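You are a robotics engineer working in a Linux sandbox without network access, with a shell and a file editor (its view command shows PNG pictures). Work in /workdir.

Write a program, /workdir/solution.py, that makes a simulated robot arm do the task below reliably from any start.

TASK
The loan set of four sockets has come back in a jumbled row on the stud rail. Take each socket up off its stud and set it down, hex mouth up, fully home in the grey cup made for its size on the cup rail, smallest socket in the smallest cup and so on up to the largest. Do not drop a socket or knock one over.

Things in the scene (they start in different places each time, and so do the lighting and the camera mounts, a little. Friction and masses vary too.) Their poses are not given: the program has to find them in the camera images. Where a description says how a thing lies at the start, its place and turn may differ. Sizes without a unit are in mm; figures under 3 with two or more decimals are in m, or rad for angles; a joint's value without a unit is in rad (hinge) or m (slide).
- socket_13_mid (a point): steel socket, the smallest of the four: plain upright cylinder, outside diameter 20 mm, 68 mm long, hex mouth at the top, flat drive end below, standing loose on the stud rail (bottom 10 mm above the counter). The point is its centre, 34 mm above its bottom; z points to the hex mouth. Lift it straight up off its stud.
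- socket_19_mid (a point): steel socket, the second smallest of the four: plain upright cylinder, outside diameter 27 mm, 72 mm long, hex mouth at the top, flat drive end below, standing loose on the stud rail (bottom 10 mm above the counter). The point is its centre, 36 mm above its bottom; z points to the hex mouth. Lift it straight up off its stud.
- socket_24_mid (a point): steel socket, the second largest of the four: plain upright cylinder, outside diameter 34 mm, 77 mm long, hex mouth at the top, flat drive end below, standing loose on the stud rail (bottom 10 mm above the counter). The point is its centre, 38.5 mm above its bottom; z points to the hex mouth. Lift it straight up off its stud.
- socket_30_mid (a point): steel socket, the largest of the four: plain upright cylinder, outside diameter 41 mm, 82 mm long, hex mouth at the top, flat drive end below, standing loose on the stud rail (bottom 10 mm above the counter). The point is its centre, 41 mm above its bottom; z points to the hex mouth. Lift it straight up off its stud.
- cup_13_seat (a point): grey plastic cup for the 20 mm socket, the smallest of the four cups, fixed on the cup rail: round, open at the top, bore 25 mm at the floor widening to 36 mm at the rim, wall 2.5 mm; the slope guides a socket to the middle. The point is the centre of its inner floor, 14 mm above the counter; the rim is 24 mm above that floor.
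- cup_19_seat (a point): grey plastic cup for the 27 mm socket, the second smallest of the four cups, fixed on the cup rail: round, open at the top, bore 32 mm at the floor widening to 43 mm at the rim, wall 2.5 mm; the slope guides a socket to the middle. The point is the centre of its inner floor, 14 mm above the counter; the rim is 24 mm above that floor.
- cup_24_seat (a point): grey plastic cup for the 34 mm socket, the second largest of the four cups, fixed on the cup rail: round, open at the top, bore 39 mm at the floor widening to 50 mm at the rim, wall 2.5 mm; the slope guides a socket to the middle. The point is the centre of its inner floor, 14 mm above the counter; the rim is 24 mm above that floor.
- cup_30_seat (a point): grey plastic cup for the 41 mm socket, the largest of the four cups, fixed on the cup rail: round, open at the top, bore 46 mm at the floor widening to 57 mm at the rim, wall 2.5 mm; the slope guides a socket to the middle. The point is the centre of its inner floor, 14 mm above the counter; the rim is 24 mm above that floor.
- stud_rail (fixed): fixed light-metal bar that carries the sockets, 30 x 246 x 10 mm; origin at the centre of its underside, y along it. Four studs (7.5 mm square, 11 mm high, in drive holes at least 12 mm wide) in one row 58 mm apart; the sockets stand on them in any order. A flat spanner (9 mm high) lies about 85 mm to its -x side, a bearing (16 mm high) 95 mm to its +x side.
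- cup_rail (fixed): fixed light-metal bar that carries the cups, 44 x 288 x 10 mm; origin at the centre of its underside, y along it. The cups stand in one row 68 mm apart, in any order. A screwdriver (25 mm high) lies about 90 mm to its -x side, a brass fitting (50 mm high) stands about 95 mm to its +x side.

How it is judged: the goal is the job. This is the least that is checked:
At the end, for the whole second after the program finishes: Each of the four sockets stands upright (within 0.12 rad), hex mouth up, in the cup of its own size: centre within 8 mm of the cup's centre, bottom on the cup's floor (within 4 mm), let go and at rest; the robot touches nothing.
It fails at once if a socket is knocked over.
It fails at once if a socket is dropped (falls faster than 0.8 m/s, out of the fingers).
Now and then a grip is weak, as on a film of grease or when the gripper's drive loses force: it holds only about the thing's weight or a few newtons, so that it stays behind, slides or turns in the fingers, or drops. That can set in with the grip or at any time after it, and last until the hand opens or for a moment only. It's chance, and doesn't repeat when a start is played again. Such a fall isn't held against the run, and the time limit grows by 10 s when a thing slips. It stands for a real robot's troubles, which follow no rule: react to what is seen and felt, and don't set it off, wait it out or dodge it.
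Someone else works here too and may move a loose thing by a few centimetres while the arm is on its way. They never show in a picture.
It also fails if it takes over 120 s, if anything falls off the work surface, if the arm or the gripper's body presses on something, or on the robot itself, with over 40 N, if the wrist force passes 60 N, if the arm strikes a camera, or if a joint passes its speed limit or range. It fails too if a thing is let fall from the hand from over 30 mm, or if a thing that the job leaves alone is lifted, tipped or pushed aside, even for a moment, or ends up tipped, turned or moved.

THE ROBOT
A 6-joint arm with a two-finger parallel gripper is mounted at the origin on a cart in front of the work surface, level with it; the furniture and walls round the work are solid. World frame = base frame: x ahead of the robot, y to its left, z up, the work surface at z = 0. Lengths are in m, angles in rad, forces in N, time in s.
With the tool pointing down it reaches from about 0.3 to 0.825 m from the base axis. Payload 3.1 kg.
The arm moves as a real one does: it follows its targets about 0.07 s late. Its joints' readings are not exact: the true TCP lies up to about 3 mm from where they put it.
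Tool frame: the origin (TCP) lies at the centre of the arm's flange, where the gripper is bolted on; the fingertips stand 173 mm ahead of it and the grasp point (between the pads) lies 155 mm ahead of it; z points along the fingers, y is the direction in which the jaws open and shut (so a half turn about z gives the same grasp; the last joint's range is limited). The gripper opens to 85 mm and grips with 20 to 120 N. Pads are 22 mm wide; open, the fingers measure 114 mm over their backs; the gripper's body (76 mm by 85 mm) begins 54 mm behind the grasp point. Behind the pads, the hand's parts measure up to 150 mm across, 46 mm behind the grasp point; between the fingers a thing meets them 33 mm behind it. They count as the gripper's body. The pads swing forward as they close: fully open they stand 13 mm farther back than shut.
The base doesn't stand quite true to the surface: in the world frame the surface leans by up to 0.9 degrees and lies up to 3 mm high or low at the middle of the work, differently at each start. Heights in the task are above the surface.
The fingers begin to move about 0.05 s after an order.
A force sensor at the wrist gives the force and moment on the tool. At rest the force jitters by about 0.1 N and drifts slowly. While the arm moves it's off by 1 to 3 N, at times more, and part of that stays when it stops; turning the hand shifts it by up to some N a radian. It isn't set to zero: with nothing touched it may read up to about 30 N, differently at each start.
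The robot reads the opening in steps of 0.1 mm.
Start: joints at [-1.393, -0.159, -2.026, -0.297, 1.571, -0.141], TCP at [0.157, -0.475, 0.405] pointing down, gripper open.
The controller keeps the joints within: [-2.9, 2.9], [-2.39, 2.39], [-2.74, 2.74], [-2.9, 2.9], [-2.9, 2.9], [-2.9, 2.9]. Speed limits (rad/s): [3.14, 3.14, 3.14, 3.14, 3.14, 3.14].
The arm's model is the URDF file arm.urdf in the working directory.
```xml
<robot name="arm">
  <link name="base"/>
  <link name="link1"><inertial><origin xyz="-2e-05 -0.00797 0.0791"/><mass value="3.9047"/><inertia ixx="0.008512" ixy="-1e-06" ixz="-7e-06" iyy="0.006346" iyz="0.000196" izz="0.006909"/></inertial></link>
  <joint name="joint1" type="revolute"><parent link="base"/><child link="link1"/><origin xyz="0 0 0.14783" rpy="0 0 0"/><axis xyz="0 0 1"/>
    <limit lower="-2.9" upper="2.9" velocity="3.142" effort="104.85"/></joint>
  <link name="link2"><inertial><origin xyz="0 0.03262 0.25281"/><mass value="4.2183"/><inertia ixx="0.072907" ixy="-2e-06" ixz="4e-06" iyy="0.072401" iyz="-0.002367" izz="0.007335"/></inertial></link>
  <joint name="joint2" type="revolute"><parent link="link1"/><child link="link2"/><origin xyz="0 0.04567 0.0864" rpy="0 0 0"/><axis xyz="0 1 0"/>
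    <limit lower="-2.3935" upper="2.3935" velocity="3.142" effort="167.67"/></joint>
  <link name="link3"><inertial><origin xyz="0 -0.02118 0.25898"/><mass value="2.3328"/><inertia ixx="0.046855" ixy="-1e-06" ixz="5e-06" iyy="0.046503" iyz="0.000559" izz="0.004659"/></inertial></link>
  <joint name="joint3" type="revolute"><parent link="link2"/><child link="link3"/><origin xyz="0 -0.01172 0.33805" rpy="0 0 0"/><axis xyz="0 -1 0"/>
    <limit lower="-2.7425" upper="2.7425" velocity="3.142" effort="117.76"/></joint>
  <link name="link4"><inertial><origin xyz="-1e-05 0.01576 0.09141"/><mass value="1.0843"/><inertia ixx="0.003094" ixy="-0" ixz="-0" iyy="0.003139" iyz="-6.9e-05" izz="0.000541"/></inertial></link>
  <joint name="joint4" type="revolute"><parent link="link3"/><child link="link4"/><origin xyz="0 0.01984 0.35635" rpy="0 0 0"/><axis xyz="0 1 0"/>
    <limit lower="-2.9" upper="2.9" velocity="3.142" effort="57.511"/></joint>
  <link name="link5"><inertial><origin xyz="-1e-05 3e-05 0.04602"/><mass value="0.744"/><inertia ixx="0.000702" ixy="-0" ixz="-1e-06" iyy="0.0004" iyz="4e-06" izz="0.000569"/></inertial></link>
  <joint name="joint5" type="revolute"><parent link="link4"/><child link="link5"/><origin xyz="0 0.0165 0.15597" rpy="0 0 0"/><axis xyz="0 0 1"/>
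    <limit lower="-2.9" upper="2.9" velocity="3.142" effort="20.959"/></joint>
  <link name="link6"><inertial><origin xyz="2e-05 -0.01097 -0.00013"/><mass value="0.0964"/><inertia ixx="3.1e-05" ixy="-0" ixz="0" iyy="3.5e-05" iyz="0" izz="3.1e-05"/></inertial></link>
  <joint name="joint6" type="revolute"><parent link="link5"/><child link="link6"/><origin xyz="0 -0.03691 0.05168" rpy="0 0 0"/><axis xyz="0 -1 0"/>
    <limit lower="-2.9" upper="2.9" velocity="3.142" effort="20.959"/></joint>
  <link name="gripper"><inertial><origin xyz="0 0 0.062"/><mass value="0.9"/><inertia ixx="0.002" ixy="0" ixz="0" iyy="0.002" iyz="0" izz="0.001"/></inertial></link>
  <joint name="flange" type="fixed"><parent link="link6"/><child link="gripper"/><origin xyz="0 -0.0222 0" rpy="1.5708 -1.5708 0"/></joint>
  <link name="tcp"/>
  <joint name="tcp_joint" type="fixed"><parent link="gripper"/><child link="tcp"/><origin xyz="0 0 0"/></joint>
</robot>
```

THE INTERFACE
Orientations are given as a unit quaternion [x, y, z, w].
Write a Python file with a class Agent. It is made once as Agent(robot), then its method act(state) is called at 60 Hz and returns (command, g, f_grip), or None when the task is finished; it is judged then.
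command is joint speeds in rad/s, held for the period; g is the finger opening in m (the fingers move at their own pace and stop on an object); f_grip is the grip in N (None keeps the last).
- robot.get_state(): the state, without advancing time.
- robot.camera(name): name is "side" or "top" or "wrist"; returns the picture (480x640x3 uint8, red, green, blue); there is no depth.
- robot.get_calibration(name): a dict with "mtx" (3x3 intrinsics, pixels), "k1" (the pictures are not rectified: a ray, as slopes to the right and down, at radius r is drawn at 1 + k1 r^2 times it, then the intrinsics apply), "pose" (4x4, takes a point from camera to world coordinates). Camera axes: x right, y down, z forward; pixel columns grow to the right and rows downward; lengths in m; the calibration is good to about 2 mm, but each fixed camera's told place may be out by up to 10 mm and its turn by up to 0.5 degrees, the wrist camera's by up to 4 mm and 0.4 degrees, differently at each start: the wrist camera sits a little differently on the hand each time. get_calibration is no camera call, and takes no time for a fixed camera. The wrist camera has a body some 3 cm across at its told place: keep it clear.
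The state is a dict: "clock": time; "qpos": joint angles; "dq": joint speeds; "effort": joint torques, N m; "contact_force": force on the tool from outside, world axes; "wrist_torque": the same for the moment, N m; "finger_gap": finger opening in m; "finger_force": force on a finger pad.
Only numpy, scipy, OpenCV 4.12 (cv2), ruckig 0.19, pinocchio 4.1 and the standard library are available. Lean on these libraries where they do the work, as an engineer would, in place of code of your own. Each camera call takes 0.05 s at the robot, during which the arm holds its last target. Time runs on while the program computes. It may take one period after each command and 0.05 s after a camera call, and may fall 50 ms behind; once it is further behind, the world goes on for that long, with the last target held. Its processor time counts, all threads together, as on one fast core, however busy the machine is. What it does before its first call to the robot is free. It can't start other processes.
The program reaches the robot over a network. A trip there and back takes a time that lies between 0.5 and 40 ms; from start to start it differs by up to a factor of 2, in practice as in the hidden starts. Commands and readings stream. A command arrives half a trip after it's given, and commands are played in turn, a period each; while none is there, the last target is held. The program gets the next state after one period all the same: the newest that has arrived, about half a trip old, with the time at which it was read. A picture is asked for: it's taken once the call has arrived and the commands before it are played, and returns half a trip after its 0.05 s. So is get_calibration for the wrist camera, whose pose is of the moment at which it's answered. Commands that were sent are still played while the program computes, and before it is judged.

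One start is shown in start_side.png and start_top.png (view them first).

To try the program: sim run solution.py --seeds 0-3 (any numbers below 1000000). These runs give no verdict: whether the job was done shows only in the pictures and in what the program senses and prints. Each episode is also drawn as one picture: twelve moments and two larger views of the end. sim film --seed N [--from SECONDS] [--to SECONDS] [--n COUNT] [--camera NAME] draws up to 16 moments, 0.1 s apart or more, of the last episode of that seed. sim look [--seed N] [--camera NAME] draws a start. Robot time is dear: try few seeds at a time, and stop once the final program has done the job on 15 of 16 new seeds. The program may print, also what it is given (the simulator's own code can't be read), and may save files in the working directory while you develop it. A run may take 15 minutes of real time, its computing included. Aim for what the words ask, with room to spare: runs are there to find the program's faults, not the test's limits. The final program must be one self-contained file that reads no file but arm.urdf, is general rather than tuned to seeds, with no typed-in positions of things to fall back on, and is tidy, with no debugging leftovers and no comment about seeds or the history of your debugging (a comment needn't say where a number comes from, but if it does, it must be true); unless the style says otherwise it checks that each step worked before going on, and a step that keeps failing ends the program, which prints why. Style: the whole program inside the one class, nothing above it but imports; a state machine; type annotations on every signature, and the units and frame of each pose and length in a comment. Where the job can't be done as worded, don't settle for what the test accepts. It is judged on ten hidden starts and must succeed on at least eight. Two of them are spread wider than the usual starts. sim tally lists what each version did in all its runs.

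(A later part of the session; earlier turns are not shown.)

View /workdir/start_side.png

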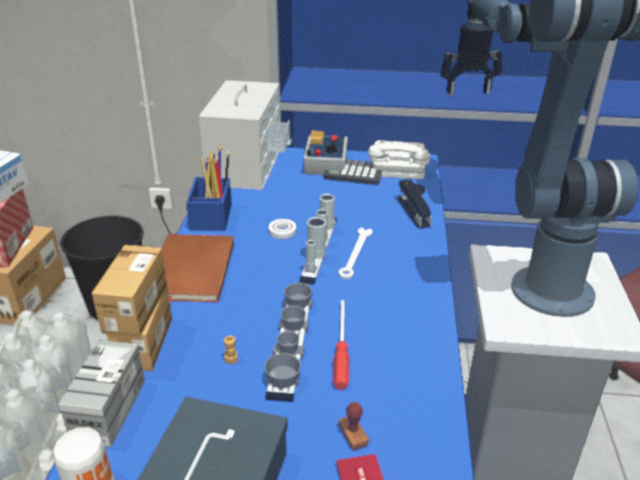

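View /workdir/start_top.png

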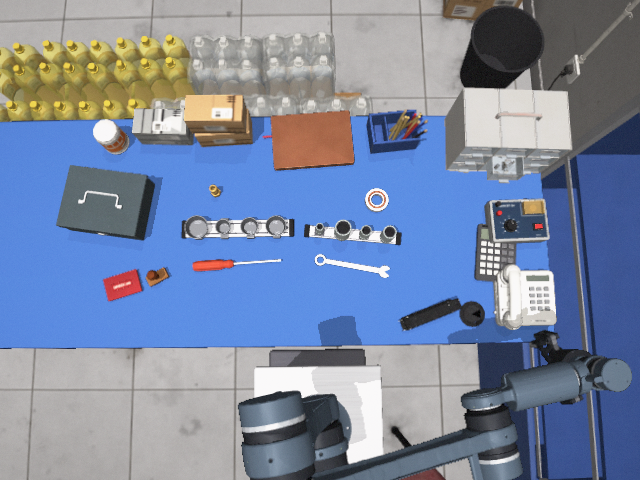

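```bash
cd /workdir; cp solution.py dev/v1_solution.py; cat > solution.py <<'E'
import itertools
from collections.abc import Callable, Generator
from dataclasses import dataclass
from typing import Any

import cv2
import numpy as np
import pinocchio as pin
import ruckig
from numpy.typing import ArrayLike
from scipy.optimize import least_squares, linear_sum_assignment


class Agent:
    """Moves four sockets from the stud rail into the cups of their size.

    Lengths are in m, angles in rad, forces in N, times in s. Points are in the world
    frame unless a comment says otherwise. Sockets and cups are numbered 0..3 by size.
    A hand pose is [x, y, z, yaw, pitch]: the grasp point in the world frame, the heading
    of the tool's x axis, and the turn about the jaw axis (0 = fingers straight down).
    A socket's top is the centre of its hex mouth, its foot the centre of its drive end.

    Each state is a generator that yields one joint-speed command a period and returns the next state:
        survey -> choose -> approach -> grasp -> lift -> carry -> insert -> release -> verify -> choose
        choose -> inspect -> done, once all four are placed
        a weak grip leads back to approach; a lost socket to search, and through stand_up if it lies
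    """

    Steps = Generator[np.ndarray, None, Any]  # yields joint speeds, rad/s

    DT = 1 / 60  # s, control period

    # Things, m. Heights are above the counter.
    RADIUS = np.array([0.020, 0.027, 0.034, 0.041]) / 2
    LENGTH = np.array([0.068, 0.072, 0.077, 0.082])
    MOUTH_RADIUS = RADIUS - [0.0029, 0.0030, 0.0036, 0.0036]  # where the mouth's edge shows in the pictures
    BANDS = (0.0045, 0.022, 0.026)  # where a held socket shows its foot and its groove, from the drive end
    CUP_FLOOR = 0.014
    CUP_RIM = 0.038
    RAIL_TOP = 0.010
    RAILS = {"cups": (0.044, 0.288, 0.068), "sockets": (0.030, 0.246, 0.058)}  # width, length, spacing

    # Hand. Lengths in m, along the tool's z axis or between the pads.
    GRASP_REACH = 0.155  # flange to grasp point
    GRASP_DEPTH = np.array([0.019, 0.023, 0.024, 0.024])  # socket's top to grasp point; clears the cup's rim
    FULL_GAP = 0.085
    LOOSE_GAP = 2 * RADIUS + 0.024
    GRIP = 80.0  # N
    WRIST_LIMIT = 2.75  # rad, the most that is planned for the last joint
    JOINT_SPEED = 2.7  # rad/s, the most that is asked of a joint

    # Heights in the world frame, m.
    SURVEY_Z = 0.235  # grasp point, for views of a whole rail
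    HOVER_Z = 0.140  # grasp point, with the fingers clear of every standing socket
    CARRY_Z = 0.120  # foot of a carried socket

    SEEN = 0.45  # least edge score of a thing that counts as seen

    @dataclass
    class View:
        """One picture with its calibration."""

        image: np.ndarray  # rows x columns x RGB
        mtx: np.ndarray  # intrinsics, pixels
        k1: float  # radial distortion
        pose: np.ndarray  # 4x4, camera to world, m
        tool: np.ndarray  # 4x4, tool to world when the picture was taken, m
        edges: dict[float, np.ndarray]  # edge fields by blur in pixels, filled on demand

    class Failure(Exception):
        """A step that cannot be completed."""

    def __init__(self, robot: Any) -> None:
        cv2.setNumThreads(1)
        self.robot = robot
        self.model = pin.buildModelFromUrdf("arm.urdf")
        self.data = self.model.createData()
        self.tcp = self.model.getFrameId("tcp")

        self.state = robot.get_state()
        self.lens = robot.get_calibration("wrist")
        self.q_ref = np.array(self.state["qpos"])  # rad, joints as commanded
        self.mount = np.linalg.inv(self.tool_at(self.q_ref)) @ self.lens["pose"]  # 4x4, camera to tool, m
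        self.home = self.hand_now()  # hand pose at the start, out of the top camera's way
        self.hand = self.home.copy()  # hand pose as commanded
        self.gap = self.FULL_GAP  # m, opening as commanded

        self.first_view: Agent.View | None = None  # the top camera's picture of the start
        self.rails: dict[str, np.ndarray] = {}  # [x, y, heading] of each rail, m and rad
        self.rims = np.zeros((4, 3))  # m, centre of each cup's rim
        self.stud_tops = np.zeros((4, 3))  # m, each socket's top at the start
        self.tops = np.zeros((4, 3))  # m, each socket's top where it last stood
        self.held = np.zeros(4)  # [x, y, z, tilt]: held socket's top in the tool frame (m), its turn about y (rad)
        self.placed: set[int] = set()
        self.item = 0  # the socket being handled
        self.setbacks: dict[str, int] = {}

        self.states: dict[str, Callable[[], Agent.Steps]] = {
            state.__name__: state
            for state in (self.survey, self.choose, self.approach, self.grasp, self.lift, self.carry,
                          self.insert, self.release, self.verify, self.inspect, self.search)
        }
        self.machine = self.run()

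    # ------------------------------------------------------------------ state machine

    def act(self, state: dict[str, Any]) -> tuple[np.ndarray, float, float] | None:
        self.state = state
        command = next(self.machine, None)
        return None if command is None else (command, self.gap, self.GRIP)

    def run(self) -> Steps:
        """Runs the states in turn until the job is done or a step keeps failing."""
        name = "survey"
        try:
            while name != "done":
                name = yield from self.states[name]()
            self.say("all four sockets stand in their cups")
        except self.Failure as failure:
            self.say(f"giving up in state '{name}': {failure}")

    def say(self, text: str) -> None:
        print(f"[{self.state['clock']:5.1f} s] {text}")

    def setback(self, reason: str) -> None:
        """Counts a failed step for the present socket, and ends the program if it keeps failing."""
        reason = f"{2000 * self.RADIUS[self.item]:.0f} mm socket: {reason}"
        self.setbacks[reason] = self.setbacks.get(reason, 0) + 1
        if self.setbacks[reason] > 3:
            raise self.Failure(reason)
        self.say(reason)

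    def survey(self) -> Steps:
        """Finds the rails from above, then measures both rows with the wrist camera."""
        self.first_view = self.look("top")
        self.rails = self.find_rails(self.first_view)
        views: dict[str, list[Agent.View]] = {}
        offsets = []
        for row, rail in sorted(self.rails.items(), key=lambda entry: entry[1][1]):
            views[row] = yield from self.look_round(*rail)
            offsets.append(self.state["qpos"] - self.q_ref)
        self.q_ref = self.q_ref + np.mean(offsets, axis=0)  # the servos' steady offset from what was commanded
        self.hand = self.hand_at(self.q_ref)
        self.measure_rows(views)
        return "choose"

    def choose(self) -> Steps:
        """Takes the socket nearest the cup rail, which need not be carried over the others."""
        yield from self.wait(self.DT)
        waiting = [i for i in range(4) if i not in self.placed]
        if not waiting:
            return "inspect"
        self.item = min(waiting, key=lambda i: np.linalg.norm(self.tops[i, :2] - self.rails["cups"][:2]))
        return "approach"

    def approach(self) -> Steps:
        """Checks from just above that the socket stands where it is thought to."""
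        i = self.item
        x, y, _ = self.tops[i]
        yield from self.rise(self.HOVER_Z)
        self.gap = self.FULL_GAP
        yield from self.move([x, y, self.HOVER_Z, self.yaw_along_rail(x, y), 0])
        yield from self.wait(0.25)
        top, score = self.find_ring(self.look("wrist"), "sockets", i, self.tops[i], 0.012)
        self.debug(f"hover {i} {(top - self.tops[i]) * 1e3} {score:.2f}")
        if score < self.SEEN:
            self.setback("not where it stood")
            return "search"
        if np.linalg.norm(top - self.tops[i]) > 0.003:  # within that, the survey's three views are the better guide
            self.tops[i] = top
        return "grasp"

    def grasp(self) -> Steps:
        """Closes on the socket's upper end, and checks the width, the force and the picture."""
        i = self.item
        self.gap = self.LOOSE_GAP[i]
        yield from self.move([*self.tops[i, :2], *self.hand[2:]])
        goal = [*(self.tops[i] - [0, 0, self.GRASP_DEPTH[i]]), *self.hand[3:]]
        if (yield from self.move(goal, 0.10, self.pushed(12.0))):
            self.setback("the hand met something on the way down")
            return "approach"
        yield from self.close_hand()
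        nominal = [0, 0, self.GRASP_REACH - self.GRASP_DEPTH[i], 0]
        view = self.look("wrist")
        self.held, score = self.find_in_hand(view, nominal, [0.005, 0.0015, 0.006, 0.04])
        self.debug(f"grip {self.state['finger_gap']:.4f} {self.state['finger_force']:.1f} {(self.held - nominal) * 1e3} {score:.2f}")
        if self.holding() and self.grip_firm() and (score > self.SEEN or self.track_hold(view)):
            return "lift"
        self.setback("no firm grip")
        yield from self.open_hand()
        return "approach"

    def lift(self) -> Steps:
        """Lifts by less than a stud's height, so that a socket that slips can be set back."""
        start, before = self.hand.copy(), self.held.copy()
        yield from self.move(start + [0, 0, 0.008, 0, 0], 0.05)
        yield from self.wait(0.15)
        seen = self.track_hold(self.look("wrist"))
        slide = self.held[2] - before[2]
        if seen and self.grip_firm() and slide < 0.002:
            return "carry"
        self.setback("slipping at the lift")
        yield from self.move(start + [0, 0, np.clip(slide, 0, 0.008), 0, 0], 0.02, self.pushed(5.0))
        yield from self.open_hand()
        return "approach"

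    def carry(self) -> Steps:
        """Takes the socket straight up, and across to above its cup."""
        x, y, _ = self.rims[self.item]
        up = self.hand + [0, 0, self.CARRY_Z - self.foot(self.hand)[2], 0, 0]
        if (yield from self.move(up, 0.25, lambda: not self.holding())) or not self.track_hold(self.look("wrist")):
            self.setback("lost on the way up")
            return "approach"
        yield from self.move(self.hand + [0, 0, max(self.CARRY_Z - self.foot(self.hand)[2], 0), 0, 0], 0.25)
        across = self.hand_for([x, y, self.CARRY_Z], self.yaw_along_rail(x, y))
        if (yield from self.move(across, until=lambda: not self.holding())):
            self.setback("lost on the way across")
            return "search"
        return "insert"

    def insert(self) -> Steps:
        """Lowers the socket by feel to the cup's floor, giving way sideways to the cup's slope."""
        i, yaw = self.item, self.hand[3]
        seat = self.rims[i] - [0, 0, self.CUP_RIM - self.CUP_FLOOR]
        yield from self.wait(0.1)
        if not self.track_hold(self.look("wrist")):
            return "verify"
        yield from self.move(self.hand_for(self.rims[i] + [0, 0, 0.008], yaw), 0.25, lambda: not self.holding())
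        yield from self.settle()
        if not self.track_hold(self.look("wrist")):
            return "verify"
        yield from self.move(self.hand_for([*seat[:2], self.foot(self.hand)[2]], yaw), 0.05)
        free = self.force()
        for _ in range(6):
            touch = self.pushed(5.0, free)
            if not (yield from self.move(self.hand_for(seat + [0, 0, 0.005], yaw), 0.035, touch)):
                yield from self.move(self.hand_for(seat - [0, 0, 0.006], yaw), 0.010, touch)
            yield from self.wait(0.1)
            if not self.track_hold(self.look("wrist")):
                return "verify"
            push, height = self.force() - free, self.foot(self.hand_now())[2] - seat[2]
            self.debug(f"down {height * 1e3:.1f} {push} {(self.foot(self.hand_now()) - seat)[:2] * 1e3}")
            sideways = np.linalg.norm(push[:2])
            on_slope = sideways > max(2.5, push[2])
            if height < (-0.002 if on_slope else 0.004):
                return "release"
            if sideways > 1.5:
                seat[:2] += 0.0015 * push[:2] / sideways
            yield from self.move(self.hand_for([*seat[:2], seat[2] + height + 0.002], yaw), 0.03)
            yield from self.wait(0.1)
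        if height > 0.012:
            raise self.Failure("the socket will not go down into its cup")
        return "release"

    def release(self) -> Steps:
        yield from self.open_hand()
        return "verify"

    def verify(self) -> Steps:
        """Checks from above that the socket stands in the middle of its cup."""
        i = self.item
        yield from self.open_hand()
        yield from self.rise(self.HOVER_Z)
        yield from self.move([*self.rims[i, :2], self.HOVER_Z, self.hand[3], 0])
        yield from self.wait(0.2)
        if self.seated(self.look("wrist"), i):
            self.placed.add(i)
            return "choose"
        self.setback("not home in its cup")
        return "approach"

    def inspect(self) -> Steps:
        """Looks over the whole cup rail from well clear of it."""
        x, y, _ = self.rails["cups"]
        self.gap = self.FULL_GAP
        yield from self.move([x, y, self.SURVEY_Z, self.yaw_along_rail(x, y) - np.pi / 2, 0])
        yield from self.wait(0.25)
        view = self.look("wrist")
        for self.item in range(4):
            if not self.seated(view, self.item):
                self.setback("no longer home in its cup")
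                self.placed.discard(self.item)
        return "done" if len(self.placed) == 4 else "choose"

    def search(self) -> Steps:
        """Finds a lost socket among the places where the top camera's picture has changed."""
        i = self.item
        self.gap = self.FULL_GAP
        yield from self.rise(self.SURVEY_Z)
        yield from self.move(self.home)
        yield from self.wait(0.2)
        for x, y in self.changed_places(self.look("top"))[:4]:
            views = yield from self.look_round(x, y, np.pi / 2)
            top, standing = self.find_standing(views, x, y)
            lie, lying = self.find_lying(views, x, y)
            self.debug(f"search {x:.3f} {y:.3f} stand {top * 1e3} {standing:.2f} lie {lie * 1e3} {lying:.2f}")
            if standing > max(lying, 0.6):
                self.tops[i] = top
                return "approach"
        raise self.Failure("the socket is not found, standing or lying clear")

    def debug(self, text: str) -> None:
        self.say(text)

    # ------------------------------------------------------------------ hand and held socket

    def close_hand(self) -> Steps:
        yield from self.settle()
        self.gap = 0.0
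        yield from self.wait(0.6)

    def open_hand(self) -> Steps:
        self.gap = self.LOOSE_GAP[self.item]
        for _ in range(60):
            if self.state["finger_gap"] > self.gap - 0.002:
                return
            yield np.zeros(6)
        raise self.Failure("the hand does not open")

    def holding(self) -> bool:
        """Whether the fingers stand at the socket's diameter."""
        return -0.005 < self.state["finger_gap"] - 2 * self.RADIUS[self.item] < 0.003

    def grip_firm(self) -> bool:
        return self.state["finger_force"] > 0.75 * self.GRIP

    def force(self) -> np.ndarray:
        """Wrist force with its unknown offset, N, world axes."""
        return np.array(self.state["contact_force"])

    def pushed(self, limit: float, free: np.ndarray | None = None) -> Callable[[], bool]:
        """A test for a wrist force (N) that differs by `limit` from a free reading (by default, the present one)."""
        free = self.force() if free is None else free
        return lambda: np.linalg.norm(self.force() - free) > limit

    def track_hold(self, view: View) -> bool:
        """Updates where the socket sits in the hand; False if it is not there."""
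        if not self.holding():
            return False
        held, score = self.find_in_hand(view, self.held, [0.001, 0, 0.002, 0.04])
        if score < 0.55:
            guess = [0, self.held[1], self.GRASP_REACH - 0.008, 0]
            held, score = max((held, score), self.find_in_hand(view, guess, [0.010, 0, 0.020, 0.32]),
                              key=lambda fit: fit[1])
        if np.abs(held - self.held)[:3].max() > 0.001 or score < .55:
            self.debug(f"HOLD {(held - self.held) * 1e3} {score:.2f} {self.state['finger_gap']:.4f} {self.state['finger_force']:.1f}")
        if score > 0.35:
            self.held = held
        return True

    def foot(self, hand: np.ndarray) -> np.ndarray:
        """The held socket's foot (m) for a hand pose. The jaws centre it in y."""
        x, _, z, tilt = self.held
        length = self.LENGTH[self.item]
        return (self.tool_for(hand) @ [x - length * np.sin(tilt), 0, z + length * np.cos(tilt), 1])[:3]

    def hand_for(self, foot: ArrayLike, yaw: float) -> np.ndarray:
        """The hand pose that holds the socket upright with its foot at a point (m)."""
        hand = np.array([0, 0, 0, yaw, self.held[3]])
        hand[:3] = foot - self.foot(hand)
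        return hand

    def seated(self, view: View, size: int) -> bool:
        """Whether a socket's mouth shows where it would if upright on its cup's floor; notes where it shows."""
        home = self.rims[size] + [0, 0, self.CUP_FLOOR - self.CUP_RIM + self.LENGTH[size]]
        top, score = self.find_ring(view, "sockets", size, home, 0.018)
        self.debug(f"placed {size} {(top - home) * 1e3} {score:.2f}")
        self.tops[size] = top if score > self.SEEN else home
        return bool(score > self.SEEN and np.linalg.norm(top - home) < 0.0055)

    # ------------------------------------------------------------------ motion

    def tool_at(self, q: np.ndarray) -> np.ndarray:
        """Tool to world (4x4, m) for joint angles q."""
        pin.framesForwardKinematics(self.model, self.data, q)
        return self.data.oMf[self.tcp].homogeneous.copy()

    def tool_for(self, hand: np.ndarray) -> np.ndarray:
        """Tool to world (4x4, m) for a hand pose."""
        tool = np.eye(4)
        tool[:3, :3] = pin.rpy.rpyToMatrix(np.pi, -hand[4], hand[3])
        tool[:3, 3] = hand[:3] - self.GRASP_REACH * tool[:3, 2]
        return tool

    def hand_at(self, q: np.ndarray) -> np.ndarray:
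        """The hand pose for joint angles q."""
        tool = self.tool_at(q)
        yaw = np.arctan2(tool[0, 1], -tool[1, 1])
        pitch = np.arctan2(tool[2, 0], -tool[2, 2])
        return np.array([*(tool[:3, 3] + self.GRASP_REACH * tool[:3, 2]), yaw, pitch])

    def hand_now(self) -> np.ndarray:
        """The hand pose as the joints read it."""
        return self.hand_at(np.array(self.state["qpos"]))

    def joints_for(self, hand: np.ndarray, q: np.ndarray) -> np.ndarray:
        """Joint angles near q for a hand pose."""
        goal = self.tool_for(hand)
        for _ in range(30):
            tool = self.tool_at(q)
            error = np.r_[goal[:3, 3] - tool[:3, 3], pin.log3(goal[:3, :3] @ tool[:3, :3].T)]
            if np.abs(error).max() < 1e-6 and (np.abs(q) < self.model.upperPositionLimit - 0.03).all():
                return q
            jacobian = pin.computeFrameJacobian(self.model, self.data, q, self.tcp, pin.LOCAL_WORLD_ALIGNED)
            q = q + jacobian.T @ np.linalg.solve(jacobian @ jacobian.T + 1e-6 * np.eye(6), error)
        raise self.Failure(f"hand pose {np.round(hand, 3)} is out of reach")

    def reachable_yaw(self, x: float, y: float, yaw: float) -> float:
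        """The yaw closest to the one given that the last joint allows above (x, y)."""
        first_joint = np.arctan2(y, x) - np.arcsin(0.0334 / np.hypot(x, y))  # m, the arm's side offset
        return float(np.clip(yaw, first_joint - self.WRIST_LIMIT, first_joint + self.WRIST_LIMIT))

    def yaw_along_rail(self, x: float, y: float) -> float:
        """The yaw above (x, y) at which the jaws open across the nearer rail, clear of its other sockets."""
        rail = min(self.rails.values(), key=lambda rail: np.hypot(rail[0] - x, rail[1] - y))
        return self.reachable_yaw(x, y, rail[2])

    def move(self, goal: ArrayLike, speed: float = 0.45, until: Callable[[], bool] | None = None) -> Steps:
        """Moves in a straight line to a hand pose (speed in m/s). Returns True if stopped by `until`."""
        planner, request, plan = ruckig.Ruckig(5, self.DT), ruckig.InputParameter(5), ruckig.OutputParameter(5)
        request.current_position = list(self.hand)
        request.target_position = [float(value) for value in goal]
        request.max_velocity = [speed] * 3 + [1.9, 0.9]
        request.max_acceleration = [1.5, 1.5, 1.0, 7.0, 2.5]
        request.max_jerk = [12.0] * 3 + [50.0, 20.0]
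        request.synchronization = ruckig.Synchronization.Phase
        stopped, result = False, ruckig.Result.Working
        while result == ruckig.Result.Working:
            if not stopped and until is not None and until():
                stopped = True
                request.control_interface = ruckig.ControlInterface.Velocity
                request.max_acceleration = [2.5] * 3 + [7.0, 3.0]
                request.max_jerk = [60.0] * 3 + [100.0, 50.0]
            result = planner.update(request, plan)
            plan.pass_to_input(request)
            self.hand = np.array(plan.new_position)
            q = self.joints_for(self.hand, self.q_ref)
            step, self.q_ref = q - self.q_ref, q
            periods = 1 + int(np.abs(step).max() / (self.JOINT_SPEED * self.DT))
            for _ in range(periods):
                yield step / (periods * self.DT)
        return stopped

    def rise(self, z: float) -> Steps:
        """Takes the grasp point straight up to at least a height (m)."""
        if self.hand[2] < z:
            yield from self.move([*self.hand[:2], z, *self.hand[3:]])

    def wait(self, duration: float) -> Steps:
        for _ in range(round(duration / self.DT)):
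            yield np.zeros(6)

    def settle(self) -> Steps:
        """Gives the arm up to 0.6 s to come within 1.5 mm of the commanded pose."""
        yield from self.wait(0.1)
        for _ in range(30):
            if np.linalg.norm((self.hand_now() - self.hand)[:3]) < 0.0015:
                return
            yield np.zeros(6)

    # ------------------------------------------------------------------ pictures and edge matching

    def look(self, camera: str) -> View:
        image = self.robot.camera(camera)
        tool = self.tool_at(np.array(self.robot.get_state()["qpos"]))
        lens = self.lens if camera == "wrist" else self.robot.get_calibration(camera)
        pose = tool @ self.mount if camera == "wrist" else lens["pose"]
        return self.View(image, np.array(lens["mtx"]), lens["k1"], np.array(pose), tool, {})

    def look_round(self, x: float, y: float, heading: float) -> Steps:
        """Returns three wrist views of (x, y), a quarter turn apart and ending at the yaw `heading`."""
        views = []
        for turn in (-np.pi, -np.pi / 2, 0.0):
            yield from self.move([x, y, self.SURVEY_Z, self.reachable_yaw(x, y, heading + turn), 0])
            yield from self.wait(0.25)
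            views.append(self.look("wrist"))
        return views

    @staticmethod
    def project(view: View, points: np.ndarray) -> np.ndarray:
        """Pixels (column, row) of world points (m)."""
        local = (points - view.pose[:3, 3]) @ view.pose[:3, :3]
        slopes = local[..., :2] / local[..., 2:]
        slopes = slopes * (1 + view.k1 * (slopes[..., :1] ** 2 + slopes[..., 1:] ** 2))
        return slopes * np.diag(view.mtx)[:2] + view.mtx[:2, 2]

    @staticmethod
    def edge_field(view: View, blur: float) -> np.ndarray:
        """Per pixel, the direction of nearby edges as (cos, sin) of twice their normal's angle."""
        if blur not in view.edges:
            smooth = cv2.GaussianBlur(view.image.astype(np.float32), (0, 0), 0.8)
            gx, gy = cv2.Sobel(smooth, -1, 1, 0), cv2.Sobel(smooth, -1, 0, 1)
            thin = cv2.Canny(gx.astype(np.int16), gy.astype(np.int16), 12, 22, L2gradient=True) > 0
            gx, gy = gx[thin], gy[thin]
            field = np.zeros((*thin.shape, 2), np.float32)
            field[thin] = np.stack([gx * gx - gy * gy, 2 * gx * gy], axis=2).mean(axis=1)
            field[thin] /= (gx * gx + gy * gy).mean(axis=1, keepdims=True) + 15.0**2
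            view.edges[blur] = cv2.GaussianBlur(field, (0, 0), blur) * (blur * 2.5)
        return view.edges[blur]

    def match(self, view: View, curves: np.ndarray, blur: float) -> np.ndarray:
        """How well edges follow each guess's curves (guess x curve x point x world xyz, m): 0 to about 1."""
        pixels = self.project(view, curves).astype(np.float32)
        middles = ((pixels[:, :, 1:] + pixels[:, :, :-1]) / 2).reshape(len(curves), -1, 2)
        du, dv = np.moveaxis(np.diff(pixels, axis=2).reshape(middles.shape), 2, 0)
        field = cv2.remap(self.edge_field(view, blur), middles, None, cv2.INTER_LINEAR)
        agreement = (field[..., 0] * (dv * dv - du * du) - field[..., 1] * 2 * du * dv) / (du * du + dv * dv + 1e-9)
        return agreement.mean(axis=1)

    def fit(self, views: list[View], curves: Callable[[View, np.ndarray], np.ndarray],
            guess: ArrayLike, reach: ArrayLike, step: ArrayLike) -> tuple[np.ndarray, float]:
        """The parameters within `reach` of a guess whose curves best match all views, and their score."""
        guess, step = np.array(guess, float), np.array(step, float)
        grid = np.array(list(itertools.product(*[np.arange(-n, n + 1) for n in np.round(reach / step)])))
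        near = np.array(list(itertools.product((-1, 0, 1), repeat=len(guess))))
        for offsets, blur in [(grid, 1.8)] + [(near / k, 1.1) for k in (1, 2, 2, 4, 8)]:
            guesses = guess + offsets * step
            scores = np.concatenate([np.mean([self.match(view, curves(view, batch), blur) for view in views], axis=0)
                                     for batch in np.array_split(guesses, 1 + len(guesses) // 500)])
            guess = guesses[scores.argmax()]
        return guess, float(scores.max())

    # ------------------------------------------------------------------ sockets and cups in the wrist camera

    def rings(self, row: str, size: int) -> np.ndarray:
        """The circles (m, about the centre of the uppermost) that an upright socket or a cup shows from above."""
        r = self.RADIUS[size]
        circles = ([(r, 0.0), (self.MOUTH_RADIUS[size], 0.0)] if row == "sockets"  # radius, height
                   else [(r + 0.010, 0.0), (r + 0.008, 0.0), (r + 0.003, self.CUP_FLOOR - self.CUP_RIM)])
        angles = np.linspace(0, 2 * np.pi, 41)
        return np.array([np.c_[radius * np.cos(angles), radius * np.sin(angles), np.full(41, height)]
                         for radius, height in circles])

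    def find_ring(self, view: View, row: str, size: int, guess: np.ndarray, reach: float) -> tuple[np.ndarray, float]:
        """Centre (m) and score of a socket's mouth or a cup's rim, within `reach` (m) of a guess at its height."""
        rings = self.rings(row, size) + [0, 0, guess[2]]
        place, score = self.fit([view], lambda _, xy: rings + np.pad(xy, ((0, 0), (0, 1)))[:, None, None],
                                guess[:2], [reach] * 2, [0.0015] * 2)
        return np.array([*place, guess[2]]), score

    def outline(self, view: View, tops: np.ndarray, axes: np.ndarray) -> np.ndarray:
        """The present socket's mouth, flanks and bands (m) for each top and axis (towards the mouth)."""
        radius, length = self.RADIUS[self.item] - 0.00025, self.LENGTH[self.item]
        sight = view.pose[:3, 3] - tops
        sight = sight - (sight * axes).sum(axis=1, keepdims=True) * axes
        distance = np.linalg.norm(sight, axis=1, keepdims=True)
        front = sight / distance
        side = np.cross(axes, front)
        grazing = np.arccos(np.minimum(radius / distance, 0.99))
        run = np.linspace(-1, 1, 13)

        def points(angle: np.ndarray, r: float, depth: ArrayLike) -> np.ndarray:
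            around = np.cos(angle)[..., None] * front[:, None] + np.sin(angle)[..., None] * side[:, None]
            return tops[:, None] + r * around - np.reshape(depth, (-1, 1)) * axes[:, None]

        mouth = [points(run * np.pi / 2 + turn, r, 0)
                 for r in (radius, self.MOUTH_RADIUS[self.item]) for turn in (0, np.pi)]
        flanks = [points(sign * grazing, radius, (run + 1) / 2 * length) for sign in (-1, 1)]
        bands = [points(run * grazing * 0.8, radius, length - height) for height in self.BANDS]
        return np.stack(mouth + flanks + bands, axis=1)

    def find_in_hand(self, view: View, guess: ArrayLike, reach: ArrayLike) -> tuple[np.ndarray, float]:
        """The held socket's pose (as `self.held`) within `reach` of a guess, and its score."""
        turn, origin = view.tool[:3, :3].T, view.tool[:3, 3]

        def curves(_: Agent.View, poses: np.ndarray) -> np.ndarray:
            tilt = poses[:, 3]
            return self.outline(view, poses[:, :3] @ turn + origin, np.c_[np.sin(tilt), 0 * tilt, -np.cos(tilt)] @ turn)

        return self.fit([view], curves, guess, reach, [0.001, 0.00075, 0.0012, 0.04])

    def find_standing(self, views: list[View], x: float, y: float) -> tuple[np.ndarray, float]:
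        """Top (m) and score of the present socket near (x, y), upright on the counter, a rail or a cup's floor."""
        rings = self.rings("sockets", self.item)
        return self.fit(views, lambda _, tops: rings + tops[:, None, None],
                        [x, y, self.LENGTH[self.item] + 0.008], [0.040, 0.040, 0.012], [0.002, 0.002, 0.006])

    def find_lying(self, views: list[View], x: float, y: float) -> tuple[np.ndarray, float]:
        return np.zeros(3), 0.0

    # ------------------------------------------------------------------ the rails

    def plan_view(self, view: View, cell: float) -> tuple[np.ndarray, np.ndarray]:
        """The reachable counter in square cells (m): their centres (m) and colours."""
        x, y = np.meshgrid(np.arange(0.22, 0.88, cell), np.arange(-0.55, 0.55, cell), indexing="ij")
        points = np.dstack([x, y, np.full_like(x, self.RAIL_TOP)])
        pixels = self.project(view, points).astype(np.float32)
        return points[..., :2], cv2.remap(view.image, pixels, None, cv2.INTER_LINEAR) + 1.0

    @staticmethod
    def tints(places: np.ndarray, colours: np.ndarray) -> tuple[np.ndarray, np.ndarray]:
        """Each cell's departure from grey, whatever its brightness, and the same for the bare counter."""
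        tint = colours / colours.sum(axis=2, keepdims=True) - 1 / 3
        return tint, np.median(tint[(abs(places - [0.55, 0]) < [0.15, 0.35]).all(axis=2)], axis=0)

    def find_rails(self, view: View) -> dict[str, np.ndarray]:
        """Each rail as [x, y, heading] (m, rad): the best grey bar of its size with counter all round."""
        cell = 0.004
        places, colours = self.plan_view(view, cell)
        tint, counter = self.tints(places, colours)
        grey = np.clip(1.3 - 1.5 * np.linalg.norm(tint, axis=2) / np.linalg.norm(counter), 0, 1).astype(np.float32)
        dx, dy = np.meshgrid(*[np.arange(-42, 43) * cell] * 2, indexing="ij")
        rails = {}
        for row, (width, length, _) in self.RAILS.items():
            best = 0.0
            for heading in np.radians(np.arange(0, 180, 3)):
                along = abs(dx * np.cos(heading) + dy * np.sin(heading)) - length / 2
                across = abs(dy * np.cos(heading) - dx * np.sin(heading)) - width / 2
                bar = (along < 0) & (across < 0)
                sides = (along < 0) & (across > 0.008) & (across < 0.025)
                ends = (along > 0.002) & (along < 0.014) & (across < 0)
                kernel = bar / bar.sum() - 0.6 * sides / sides.sum() - 0.4 * ends / ends.sum()
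                _, score, _, (column, line) = cv2.minMaxLoc(cv2.filter2D(grey, -1, kernel.astype(np.float32)))
                if score > best:
                    best, rails[row] = score, np.array([*places[line, column], heading])
            self.debug(f"rail {row} {rails[row]} {best:.2f}")
            if best < 0.55:
                raise self.Failure(f"the rail of {row} is not seen from above")
            offset = (places - rails[row][:2]) @ pin.rpy.rpyToMatrix(0, 0, rails[row][2])[:2, :2]
            grey[(abs(offset) < [length / 2 + 0.005, width]).all(axis=2)] = 0
        return rails

    def ring_heights(self, row: str) -> np.ndarray:
        """Height (m) above the counter of each size's mouth or rim on its rail."""
        return self.RAIL_TOP + self.LENGTH if row == "sockets" else np.full(4, self.CUP_RIM)

    def read_row(self, row: str, views: list[View]) -> tuple[np.ndarray, np.ndarray]:
        """Each size's place on a rail (m from its middle), and its ring's centre in each view (m)."""
        x, y, heading = self.rails[row]
        slots = (np.arange(4) - 1.5) * self.RAILS[row][2]
        scores = np.zeros((4, 4))
        centres = np.zeros((4, 4, 3, 3))  # size, slot, view, xyz
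        for size, slot in np.ndindex(4, 4):
            guess = np.array([x + slots[slot] * np.cos(heading), y + slots[slot] * np.sin(heading),
                              self.ring_heights(row)[size]])
            for k, reach in ((1, 0.027), (0, 0.012), (2, 0.012)):
                centres[size, slot, k], score = self.find_ring(views[k], row, size, guess, reach)
                scores[size, slot] += score / 3
                guess = centres[size, slot, 1]
        sizes, order = linear_sum_assignment(scores, maximize=True)
        self.debug(f"{row} {order} {scores[sizes, order]}")
        if scores[sizes, order].mean() < self.SEEN:
            raise self.Failure(f"the four {row} are not seen on their rail")
        return slots[order], centres[sizes, order]

    def measure_rows(self, views: dict[str, list[View]]) -> None:
        """Fits the sockets, the cups, the counter and the wrist camera's mount to all survey views."""
        slots, centres, seen = {}, {}, {}
        for row in self.RAILS:
            slots[row], centres[row] = self.read_row(row, views[row])
            seen[row] = [self.project(view, centres[row][:, k]) for k, view in enumerate(views[row])]

        def unpack(p: np.ndarray) -> tuple[np.ndarray, dict[str, np.ndarray]]:
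            """p: mount's twist (6), counter's lean (2), its height at each rail (2), cup rail (3), sockets (8)."""
            places = {"cups": p[10:12] + np.outer(slots["cups"], [np.cos(p[12]), np.sin(p[12])]),
                      "sockets": p[13:].reshape(4, 2)}
            rings = {row: np.c_[xy, self.ring_heights(row) + height + (xy - xy.mean(axis=0)) @ p[6:8]]
                     for (row, xy), height in zip(places.items(), p[8:10])}
            return self.mount @ pin.exp6(p[:6]).homogeneous, rings

        def residuals(p: np.ndarray) -> np.ndarray:
            """Errors in the pictures in half pixels, then the corrections over their likely size."""
            mount, rings = unpack(p)
            errors = []
            for row in self.RAILS:
                for view, pixels in zip(views[row], seen[row]):
                    view.pose = view.tool @ mount
                    errors.append((self.project(view, rings[row]) - pixels).ravel() / 0.5)
            return np.r_[np.concatenate(errors), p[:10] / ([0.003] * 3 + [0.005] * 3 + [0.01] * 2 + [0.005] * 2)]

        start = np.r_[np.zeros(10), centres["cups"].mean(axis=(0, 1))[:2], self.rails["cups"][2],
                      np.median(centres["sockets"], axis=1)[:, :2].ravel()]
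        result = least_squares(residuals, start, loss="soft_l1", x_scale=0.001)
        self.debug(f"{(result.x[:10] * 1e3).round(1)} {np.abs(result.fun[:48]).mean() * .5:.2f} {np.abs(result.fun[:48]).max() * .5:.2f}")
        if np.median(np.abs(result.fun)) > 3:
            raise self.Failure("the views of the rails disagree")
        self.mount, rings = unpack(result.x)
        self.rails["cups"], self.rims = result.x[10:13], rings["cups"]
        self.stud_tops, self.tops = rings["sockets"], rings["sockets"].copy()

    def changed_places(self, view: View) -> list[np.ndarray]:
        """Places (x, y in m) where the present socket may be: new things in the top view, then its stud."""
        cell = 0.002
        places, before = self.plan_view(self.first_view, cell)
        _, now = self.plan_view(view, cell)
        change = cv2.GaussianBlur(np.abs(now - before).max(axis=2), (0, 0), 1.0) > 22
        mask = cv2.morphologyEx(change.astype(np.uint8), cv2.MORPH_OPEN, np.ones((5, 5), np.uint8))
        count, _, stats, centres = cv2.connectedComponentsWithStats(mask)
        spots = [places[int(centres[k, 1]), int(centres[k, 0])] for k in 1 + np.argsort(-stats[1:, cv2.CC_STAT_AREA])]
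        known = [*self.stud_tops[:, :2], *self.rims[list(self.placed), :2]]
        spots = [spot for spot in spots if np.linalg.norm(known - spot, axis=1).min() > 0.03]
        return spots[:3] + [self.stud_tops[self.item, :2]]
E
sh dev/go.sh 20-27 | grep -v 'printed\|drawn'
```

```text
seed 20: ran (54.87 s, 0.92 s of it while the program computed)
  peaks (forces smoothed over 0.04 s; joint_speed as a share of its limit): {'wrist_N': 7.55, 'joint_speed': 0.72}
    tag 1972_18528
    [  0.0 s] rail cups [ 0.57 -0.25  1.83] 0.90
    [  0.0 s] rail sockets [0.45 0.08 1.41] 0.93
    [ 10.7 s] cups [3 0 1 2] [0.48 0.49 0.44 0.48]
    [ 10.7 s] sockets [1 2 0 3] [0.86 0.88 0.85 0.91]
    [ 10.7 s] [-1.2  0.6  1.5  2.8  0.8  0.8 -2.7 -6.   4.2 -0.4] 0.24 1.73
    [ 12.3 s] hover 2 [0.37 1.88 0.  ] 0.73
    [ 14.0 s] grip 0.0324 80.2 [ 2.75  0.    0.   15.  ] 0.67
    [ 18.8 s] HOLD [0.13 0.   4.5  5.  ] 0.78 0.0324 81.3
    [ 18.8 s] down -0.4 [-2.11  1.37  9.36] [ 1.19 -0.83]
    [ 20.2 s] placed 2 [ 0.75 -0.19  0.  ] 0.75
    [ 21.7 s] hover 0 [ 0.   -0.75  0.  ] 0.56
    [ 23.5 s] grip 0.0181 78.5 [4.38 0.   1.35 0.  ] 0.68
    [ 28.9 s] down -1.5 [-1.68  1.    7.33] [ 0.95 -0.08]
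    [ 30.3 s] placed 0 [0.19 0.19 0.  ] 0.77
    [ 31.6 s] hover 1 [0.75 0.38 0.  ] 0.69
    [ 33.8 s] grip 0.0253 79.2 [ 2.75 -0.09  0.15 10.  ] 0.59
    [ 39.5 s] down -0.3 [-1.81  1.01  7.56] [ 0.95 -0.8 ]
    [ 40.9 s] placed 1 [ 0.56 -0.56  0.  ] 0.70
    [ 42.8 s] hover 3 [1.31 1.13 0.  ] 0.70
    [ 45.0 s] grip 0.0395 82.3 [ 2.88  0.    1.35 10.  ] 0.68
    [ 50.5 s] down -0.9 [-1.76  1.27  8.47] [ 1.19 -0.5 ]
    [ 51.8 s] placed 3 [0.75 0.75 0.  ] 0.75
    [ 53.4 s] placed 0 [ 0.75 -1.69  0.  ] 0.93
    [ 53.4 s] placed 1 [ 0.56 -2.44  0.  ] 0.91
    [ 53.4 s] placed 2 [ 0.56 -2.44  0.  ] 0.82
    [ 53.4 s] placed 3 [ 0.75 -1.69  0.  ] 0.85
    [ 53.4 s] all four sockets stand in their cups
seed 21: ran (56.38 s, 1.01 s of it while the program computed)
  peaks (forces smoothed over 0.04 s; joint_speed as a share of its limit): {'wrist_N': 6.71, 'joint_speed': 0.77}
    tag 0448_18528
    [  0.0 s] rail cups [0.6  0.23 1.36] 0.93
    [  0.0 s] rail sockets [ 0.47 -0.2   1.36] 0.89
    [ 10.2 s] cups [1 3 0 2] [0.64 0.62 0.67 0.68]
    [ 10.2 s] sockets [1 2 0 3] [0.79 0.83 0.86 0.89]
    [ 10.2 s] [  1.3   1.1   0.6  -2.2 -10.4  -1.5  -1.4  -8.   -1.1   1.8] 0.19 0.90
    [ 12.5 s] hover 3 [ 0.75 -0.19  0.  ] 0.70
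    [ 14.1 s] grip 0.0396 81.4 [ 0.88  0.94 -0.9  10.  ] 0.69
    [ 19.7 s] down 0.4 [-1.15 -0.21  7.78] [1.02 0.76]
    [ 21.1 s] placed 3 [2.06 1.12 0.  ] 0.73
    [ 22.8 s] hover 1 [0.94 0.19 0.  ] 0.80
    [ 24.6 s] grip 0.0253 79.2 [ 2.62  0.94 -1.95 15.  ] 0.69
    [ 30.4 s] down 0.1 [-1.24 -0.2   7.79] [1.07 0.45]
    [ 31.8 s] placed 1 [2.25 0.38 0.  ] 0.75
    [ 33.8 s] hover 0 [0.94 0.56 0.  ] 0.75
    [ 35.7 s] grip 0.0183 78.2 [1.63 0.84 0.15 0.  ] 0.70
    [ 41.2 s] down -0.4 [-1.05  0.08  7.35] [1.01 0.31]
    [ 42.7 s] placed 0 [2.44 0.56 0.  ] 0.78
    [ 44.5 s] hover 2 [0.94 1.12 0.  ] 0.80
    [ 46.2 s] grip 0.0325 79.9 [ 2.88  0.84 -0.45 10.  ] 0.67
    [ 51.9 s] down 0.2 [-0.94 -0.06  7.93] [1.15 0.06]
    [ 53.4 s] placed 2 [2.06 0.19 0.  ] 0.74
    [ 54.9 s] placed 0 [ 2.25 -1.5   0.  ] 0.84
    [ 54.9 s] placed 1 [ 1.69 -2.06  0.  ] 0.91
    [ 54.9 s] placed 2 [ 2.25 -1.69  0.  ] 0.87
    [ 54.9 s] placed 3 [ 1.87 -1.31  0.  ] 0.92
    [ 54.9 s] all four sockets stand in their cups
seed 22: ran (55.5 s, 0.92 s of it while the program computed)
  peaks (forces smoothed over 0.04 s; joint_speed as a share of its limit): {'wrist_N': 8.22, 'joint_speed': 0.77}
    tag 9942_18528
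    [  0.0 s] rail cups [ 0.46 -0.15  1.73] 0.96
    [  0.0 s] rail sockets [0.47 0.24 1.88] 0.90
    [ 10.1 s] cups [0 3 2 1] [0.66 0.69 0.68 0.67]
    [ 10.1 s] sockets [1 3 2 0] [0.75 0.77 0.79 0.81]
    [ 10.1 s] [-0.9 -0.4 -1.3 -2.  -3.  -0.4  0.1 -5.9 -0.3 -2.9] 0.18 0.76
    [ 11.8 s] hover 3 [-0.75  0.56  0.  ] 0.91
    [ 13.4 s] grip 0.0396 81.5 [0.88 0.19 0.75 5.  ] 0.72
    [ 19.1 s] down -0.5 [-1.52  0.95  7.46] [ 0.86 -0.59]
    [ 20.4 s] placed 3 [ 1.13 -0.19  0.  ] 0.80
    [ 22.0 s] hover 0 [0.   0.19 0.  ] 0.82
    [ 23.9 s] grip 0.0181 78.4 [ 0.12  0.09  1.95 -5.  ] 0.69
    [ 30.0 s] down -1.1 [-1.95  1.22  8.65] [ 0.96 -0.09]
    [ 31.3 s] placed 0 [ 1.69 -0.56  0.  ] 0.84
    [ 33.2 s] hover 2 [0.75 0.   0.  ] 0.86
    [ 35.0 s] grip 0.0324 79.8 [0.62 0.09 0.75 5.  ] 0.72
    [ 40.7 s] down -0.1 [-1.88  0.77  8.86] [ 1.19 -0.41]
    [ 42.0 s] placed 2 [ 1.69 -0.56  0.  ] 0.85
    [ 43.8 s] hover 1 [1.12 0.   0.  ] 0.86
    [ 45.6 s] grip 0.0253 78.8 [ 1.38  0.19 -0.45  0.  ] 0.67
    [ 51.1 s] down 0.5 [-1.94  0.42  8.81] [ 1.09 -0.18]
    [ 52.4 s] placed 1 [ 2.06 -0.75  0.  ] 0.84
    [ 54.0 s] placed 0 [ 1.69 -0.94  0.  ] 0.85
    [ 54.0 s] placed 1 [ 1.13 -1.5   0.  ] 0.90
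    [ 54.0 s] placed 2 [ 1.13 -1.31  0.  ] 0.90
    [ 54.0 s] placed 3 [ 0.94 -1.13  0.  ] 0.91
    [ 54.0 s] all four sockets stand in their cups
seed 23: ran (57.62 s, 1.02 s of it while the program computed)
  peaks (forces smoothed over 0.04 s; joint_speed as a share of its limit): {'wrist_N': 6.8, 'joint_speed': 0.75}
    tag 3231_18528
    [  0.0 s] rail cups [0.59 0.19 1.41] 0.97
    [  0.0 s] rail sockets [ 0.52 -0.25  1.62] 0.89
    [ 10.4 s] cups [1 3 0 2] [0.54 0.67 0.63 0.56]
    [ 10.4 s] sockets [2 1 3 0] [0.82 0.84 0.86 0.81]
    [ 10.4 s] [ -0.1  -1.4   2.3   1.2  -6.4  -1.1  -1.7 -13.8   3.9   3.5] 0.18 0.83
    [ 12.6 s] hover 2 [ 0.56 -0.75  0.  ] 0.78
    [ 14.3 s] grip 0.0324 80.3 [ 0.38  0.38 -1.2  15.  ] 0.71
    [ 20.1 s] down -2.5 [-1.7  -0.05  8.05] [1.16 0.04]
    [ 21.6 s] placed 2 [1.5  2.25 0.  ] 0.76
    [ 23.0 s] hover 0 [ 0.56 -0.37  0.  ] 0.82
    [ 24.7 s] grip 0.0183 78.5 [ 0.38  0.38 -0.3   5.  ] 0.73
    [ 30.9 s] down -2.2 [-1.79 -0.33  7.72] [1.3  1.68]
    [ 32.3 s] placed 0 [1.69 1.31 0.  ] 0.80
    [ 34.0 s] hover 1 [0.56 0.37 0.  ] 0.85
    [ 35.8 s] grip 0.0253 79.2 [ 0.75  0.28 -0.15  5.  ] 0.72
    [ 41.9 s] HOLD [-0.37  0.    3.3   5.  ] 0.68 0.0253 79.4
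    [ 41.9 s] down -1.7 [-1.63 -0.41  7.4 ] [ 0.89 -0.05]
    [ 43.3 s] placed 1 [1.12 1.12 0.  ] 0.81
    [ 45.4 s] hover 3 [0.56 0.94 0.  ] 0.83
    [ 47.1 s] grip 0.0395 81.8 [ 1.63  0.38 -0.45 15.  ] 0.77
    [ 53.3 s] down -1.8 [-1.97  0.02  8.39] [0.85 0.36]
    [ 54.6 s] placed 3 [1.12 2.25 0.  ] 0.73
    [ 56.2 s] placed 0 [ 2.06 -0.37  0.  ] 0.90
    [ 56.2 s] placed 1 [ 1.5 -1.5  0. ] 0.93
    [ 56.2 s] placed 2 [2.25 0.56 0.  ] 0.89
    [ 56.2 s] placed 3 [1.5 0.  0. ] 0.77
    [ 56.2 s] all four sockets stand in their cups
seed 24: ran (55.31 s, 1.05 s of it while the program computed)
  peaks (forces smoothed over 0.04 s; joint_speed as a share of its limit): {'wrist_N': 7.99, 'joint_speed': 0.72}
    tag 8602_18640
    [  0.0 s] rail cups [ 0.49 -0.23  1.36] 0.97
    [  0.0 s] rail sockets [0.52 0.09 1.15] 0.92
    [ 10.4 s] cups [2 3 1 0] [0.66 0.7  0.71 0.74]
    [ 10.4 s] sockets [2 3 0 1] [0.77 0.85 0.91 0.91]
    [ 10.4 s] [ 1.   2.7  0.3 -4.7  4.5  0.9  0.8 11.2 -2.3  1.1] 0.13 0.80
    [ 12.1 s] hover 2 [-0.56  1.69  0.  ] 0.86
    [ 13.8 s] grip 0.0324 80.1 [ 1.25 -0.47  0.45  0.  ] 0.63
    [ 19.4 s] down -0.4 [-0.99  0.93  8.27] [ 0.72 -0.27]
    [ 20.7 s] placed 2 [ 0.   -1.69  0.  ] 0.75
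    [ 22.2 s] hover 3 [0.   1.31 0.  ] 0.80
    [ 23.9 s] grip 0.0395 81.5 [ 2.12 -0.47 -0.15 -5.  ] 0.83
    [ 26.8 s] HOLD [-0.   0.   4.5 45. ] 0.75 0.0395 81.7
    [ 29.6 s] down -1.2 [-1.27  1.13  8.35] [ 0.69 -0.74]
    [ 31.2 s] placed 3 [ 0.   -1.12  0.  ] 0.80
    [ 32.9 s] hover 0 [0.19 0.94 0.  ] 0.84
    [ 34.7 s] grip 0.0183 78.5 [  0.12  -0.56   1.95 -20.  ] 0.68
    [ 40.3 s] down -1.2 [-1.74  0.63  8.59] [ 0.84 -0.79]
    [ 41.7 s] placed 0 [ 0.19 -2.06  0.  ] 0.73
    [ 43.3 s] hover 1 [0.38 0.94 0.  ] 0.77
    [ 45.0 s] grip 0.0253 79.2 [  2.25  -0.47  -0.75 -10.  ] 0.73
    [ 50.8 s] down -0.0 [-1.66  0.93  8.48] [ 0.87 -0.93]
    [ 52.2 s] placed 1 [ 0.19 -2.44  0.  ] 0.77
    [ 53.8 s] placed 0 [ 0.38 -2.81  0.  ] 0.91
    [ 53.8 s] placed 1 [-0.19 -3.19  0.  ] 0.92
    [ 53.8 s] placed 2 [ 0.56 -2.25  0.  ] 0.88
    [ 53.8 s] placed 3 [ 0.94 -2.44  0.  ] 0.93
    [ 53.8 s] all four sockets stand in their cups
seed 25: ran (54.08 s, 0.97 s of it while the program computed)
  peaks (forces smoothed over 0.04 s; joint_speed as a share of its limit): {'wrist_N': 8.13, 'joint_speed': 0.75}
    tag 4364_18643
    [  0.0 s] rail cups [0.41 0.18 1.73] 0.96
    [  0.0 s] rail sockets [ 0.48 -0.14  1.62] 0.85
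    [ 10.2 s] cups [1 3 0 2] [0.61 0.67 0.7  0.69]
    [ 10.2 s] sockets [0 1 2 3] [0.88 0.84 0.9  0.92]
    [ 10.2 s] [ 2.  -1.1 -0.  -1.4  0.6  0.   0.9 -5.4  1.  -0.2] 0.17 0.53
    [ 12.1 s] hover 3 [ 0.94 -0.19  0.  ] 0.82
    [ 13.9 s] grip 0.0396 81.3 [ 0.38  0.47 -0.15  5.  ] 0.71
    [ 19.2 s] down -0.5 [-1.92 -0.91  9.53] [1.08 0.26]
    [ 20.5 s] placed 3 [1.5  0.94 0.  ] 0.83
    [ 22.0 s] hover 2 [0.75 0.38 0.  ] 0.77
    [ 23.8 s] grip 0.0325 80.1 [0.62 0.47 0.15 0.  ] 0.74
    [ 28.8 s] down -1.2 [-2.03  0.03  8.04] [ 1.03 -0.24]
    [ 30.2 s] placed 2 [1.69 0.56 0.  ] 0.80
    [ 31.5 s] hover 1 [0.56 0.75 0.  ] 0.84
    [ 33.4 s] grip 0.0253 79.1 [ 1.88  0.56 -0.3   0.  ] 0.73
    [ 39.1 s] down -0.2 [-2.1  -1.28  8.81] [0.95 0.85]
    [ 40.5 s] placed 1 [2.25 0.94 0.  ] 0.78
    [ 42.4 s] hover 0 [0.38 1.12 0.  ] 0.87
    [ 44.1 s] grip 0.0183 78.3 [ 1.75  0.47 -0.15  0.  ] 0.75
    [ 49.7 s] down -1.7 [-2.21 -0.49  8.34] [0.95 0.43]
    [ 51.0 s] placed 0 [2.25 0.94 0.  ] 0.75
    [ 52.6 s] placed 0 [ 2.44 -0.37  0.  ] 0.92
    [ 52.6 s] placed 1 [ 1.5  -0.56  0.  ] 0.94
    [ 52.6 s] placed 2 [ 2.63 -0.56  0.  ] 0.94
    [ 52.6 s] placed 3 [ 1.69 -0.38  0.  ] 0.93
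    [ 52.6 s] all four sockets stand in their cups
seed 26: ran (54.73 s, 0.97 s of it while the program computed)
  peaks (forces smoothed over 0.04 s; joint_speed as a share of its limit): {'wrist_N': 7.84, 'joint_speed': 0.73}
    tag 6341_18647
    [  0.0 s] rail cups [0.46 0.15 1.41] 0.97
    [  0.0 s] rail sockets [ 0.44 -0.19  1.88] 0.91
    [ 10.4 s] cups [2 1 0 3] [0.71 0.65 0.72 0.77]
    [ 10.4 s] sockets [0 1 3 2] [0.81 0.76 0.8  0.88]
    [ 10.4 s] [ 0.2 -2.5 -1.7  0.7 -0.3  0.1 -4.  -7.5 -0.7 -1.7] 0.19 0.68
    [ 12.3 s] hover 2 [ 0.37 -0.19  0.  ] 0.88
    [ 14.1 s] grip 0.0324 79.9 [ 1.38  0.28 -2.55 10.  ] 0.82
    [ 19.1 s] down -0.5 [-2.28  0.42  8.88] [ 1.14 -0.4 ]
    [ 20.5 s] placed 2 [ 1.5  -0.19  0.  ] 0.82
    [ 21.7 s] hover 3 [0.56 0.   0.  ] 0.90
    [ 23.6 s] grip 0.0396 81.5 [ 1.75  0.19 -1.8   5.  ] 0.81
    [ 29.3 s] down -0.1 [-2.06 -0.67  8.53] [0.96 0.37]
    [ 30.6 s] placed 3 [1.13 0.75 0.  ] 0.84
    [ 32.4 s] hover 1 [0.75 0.94 0.  ] 0.86
    [ 34.3 s] grip 0.0253 78.7 [ 2.62  0.28 -2.25  5.  ] 0.74
    [ 39.8 s] down -0.0 [-1.63  0.02  8.45] [1.14 0.27]
    [ 41.2 s] placed 1 [1.69 0.38 0.  ] 0.84
    [ 42.8 s] hover 0 [0.56 1.31 0.  ] 0.85
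    [ 44.6 s] grip 0.0181 78.3 [ 2.38  0.28 -1.35  0.  ] 0.77
    [ 50.4 s] down -1.1 [-1.99 -0.3   8.11] [1.12 0.33]
    [ 51.7 s] placed 0 [1.69 0.75 0.  ] 0.86
    [ 53.3 s] placed 0 [ 1.88 -1.69  0.  ] 0.82
    [ 53.3 s] placed 1 [ 1.87 -2.06  0.  ] 0.85
    [ 53.3 s] placed 2 [ 1.31 -1.88  0.  ] 0.89
    [ 53.3 s] placed 3 [ 1.5  -1.87  0.  ] 0.89
    [ 53.3 s] all four sockets stand in their cups
seed 27: ran (58.1 s, 0.93 s of it while the program computed)
  peaks (forces smoothed over 0.04 s; joint_speed as a share of its limit): {'wrist_N': 8.54, 'joint_speed': 0.76}
    tag 3764_18651
    [  0.0 s] rail cups [ 0.43 -0.17  1.41] 0.99
    [  0.0 s] rail sockets [0.56 0.19 1.52] 0.89
    [ 10.1 s] cups [0 1 2 3] [0.67 0.7  0.65 0.77]
    [ 10.1 s] sockets [1 0 2 3] [0.8  0.86 0.92 0.93]
    [ 10.1 s] [-3.3  0.4  0.7 -2.1 -3.4 -0.4  0.6  2.8 -0.9  2.4] 0.19 0.76
    [ 11.8 s] hover 1 [-0.75  0.94  0.  ] 0.86
    [ 13.5 s] grip 0.0253 79.1 [ 1.63 -0.56  0.15 -5.  ] 0.79
    [ 19.2 s] down -0.7 [-2.21  1.11  9.18] [ 1.09 -0.9 ]
    [ 20.6 s] placed 1 [ 0.56 -2.06  0.  ] 0.77
    [ 22.1 s] hover 0 [-0.19  0.75  0.  ] 0.76
    [ 23.9 s] grip 0.0183 78.5 [  1.13  -0.47   0.75 -10.  ] 0.72
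    [ 30.1 s] down -2.2 [-1.47  1.07  8.36] [ 0.86 -0.72]
    [ 31.5 s] placed 0 [ 0.38 -1.69  0.  ] 0.80
    [ 33.3 s] hover 2 [0.   0.56 0.  ] 0.83
    [ 35.0 s] grip 0.0333 32.9 [ 1.   -0.47  0.6  10.  ] 0.57
    [ 35.0 s] 34 mm socket: no firm grip
    [ 36.2 s] hover 2 [-0.38  0.37  0.  ] 0.83
    [ 37.9 s] grip 0.0324 80.1 [ 1.25 -0.47  0.45 10.  ] 0.56
    [ 43.5 s] down -0.2 [-1.78  0.54  9.22] [ 1.16 -0.53]
    [ 44.9 s] placed 2 [ 0.37 -1.87  0.  ] 0.76
    [ 46.5 s] hover 3 [0.19 0.38 0.  ] 0.80
    [ 48.2 s] grip 0.0395 81.5 [ 0.88 -0.47  0.   -5.  ] 0.75
    [ 53.8 s] down 0.3 [-2.25  0.56  9.76] [ 1.36 -0.28]
    [ 55.1 s] placed 3 [ 0.56 -1.31  0.  ] 0.80
    [ 56.6 s] placed 0 [ 1.31 -1.87  0.  ] 0.87
    [ 56.6 s] placed 1 [ 1.13 -2.25  0.  ] 0.86
    [ 56.6 s] placed 2 [ 0.56 -1.69  0.  ] 0.89
    [ 56.6 s] placed 3 [ 0.38 -1.13  0.  ] 0.91
    [ 56.6 s] all four sockets stand in their cups
8 run
```

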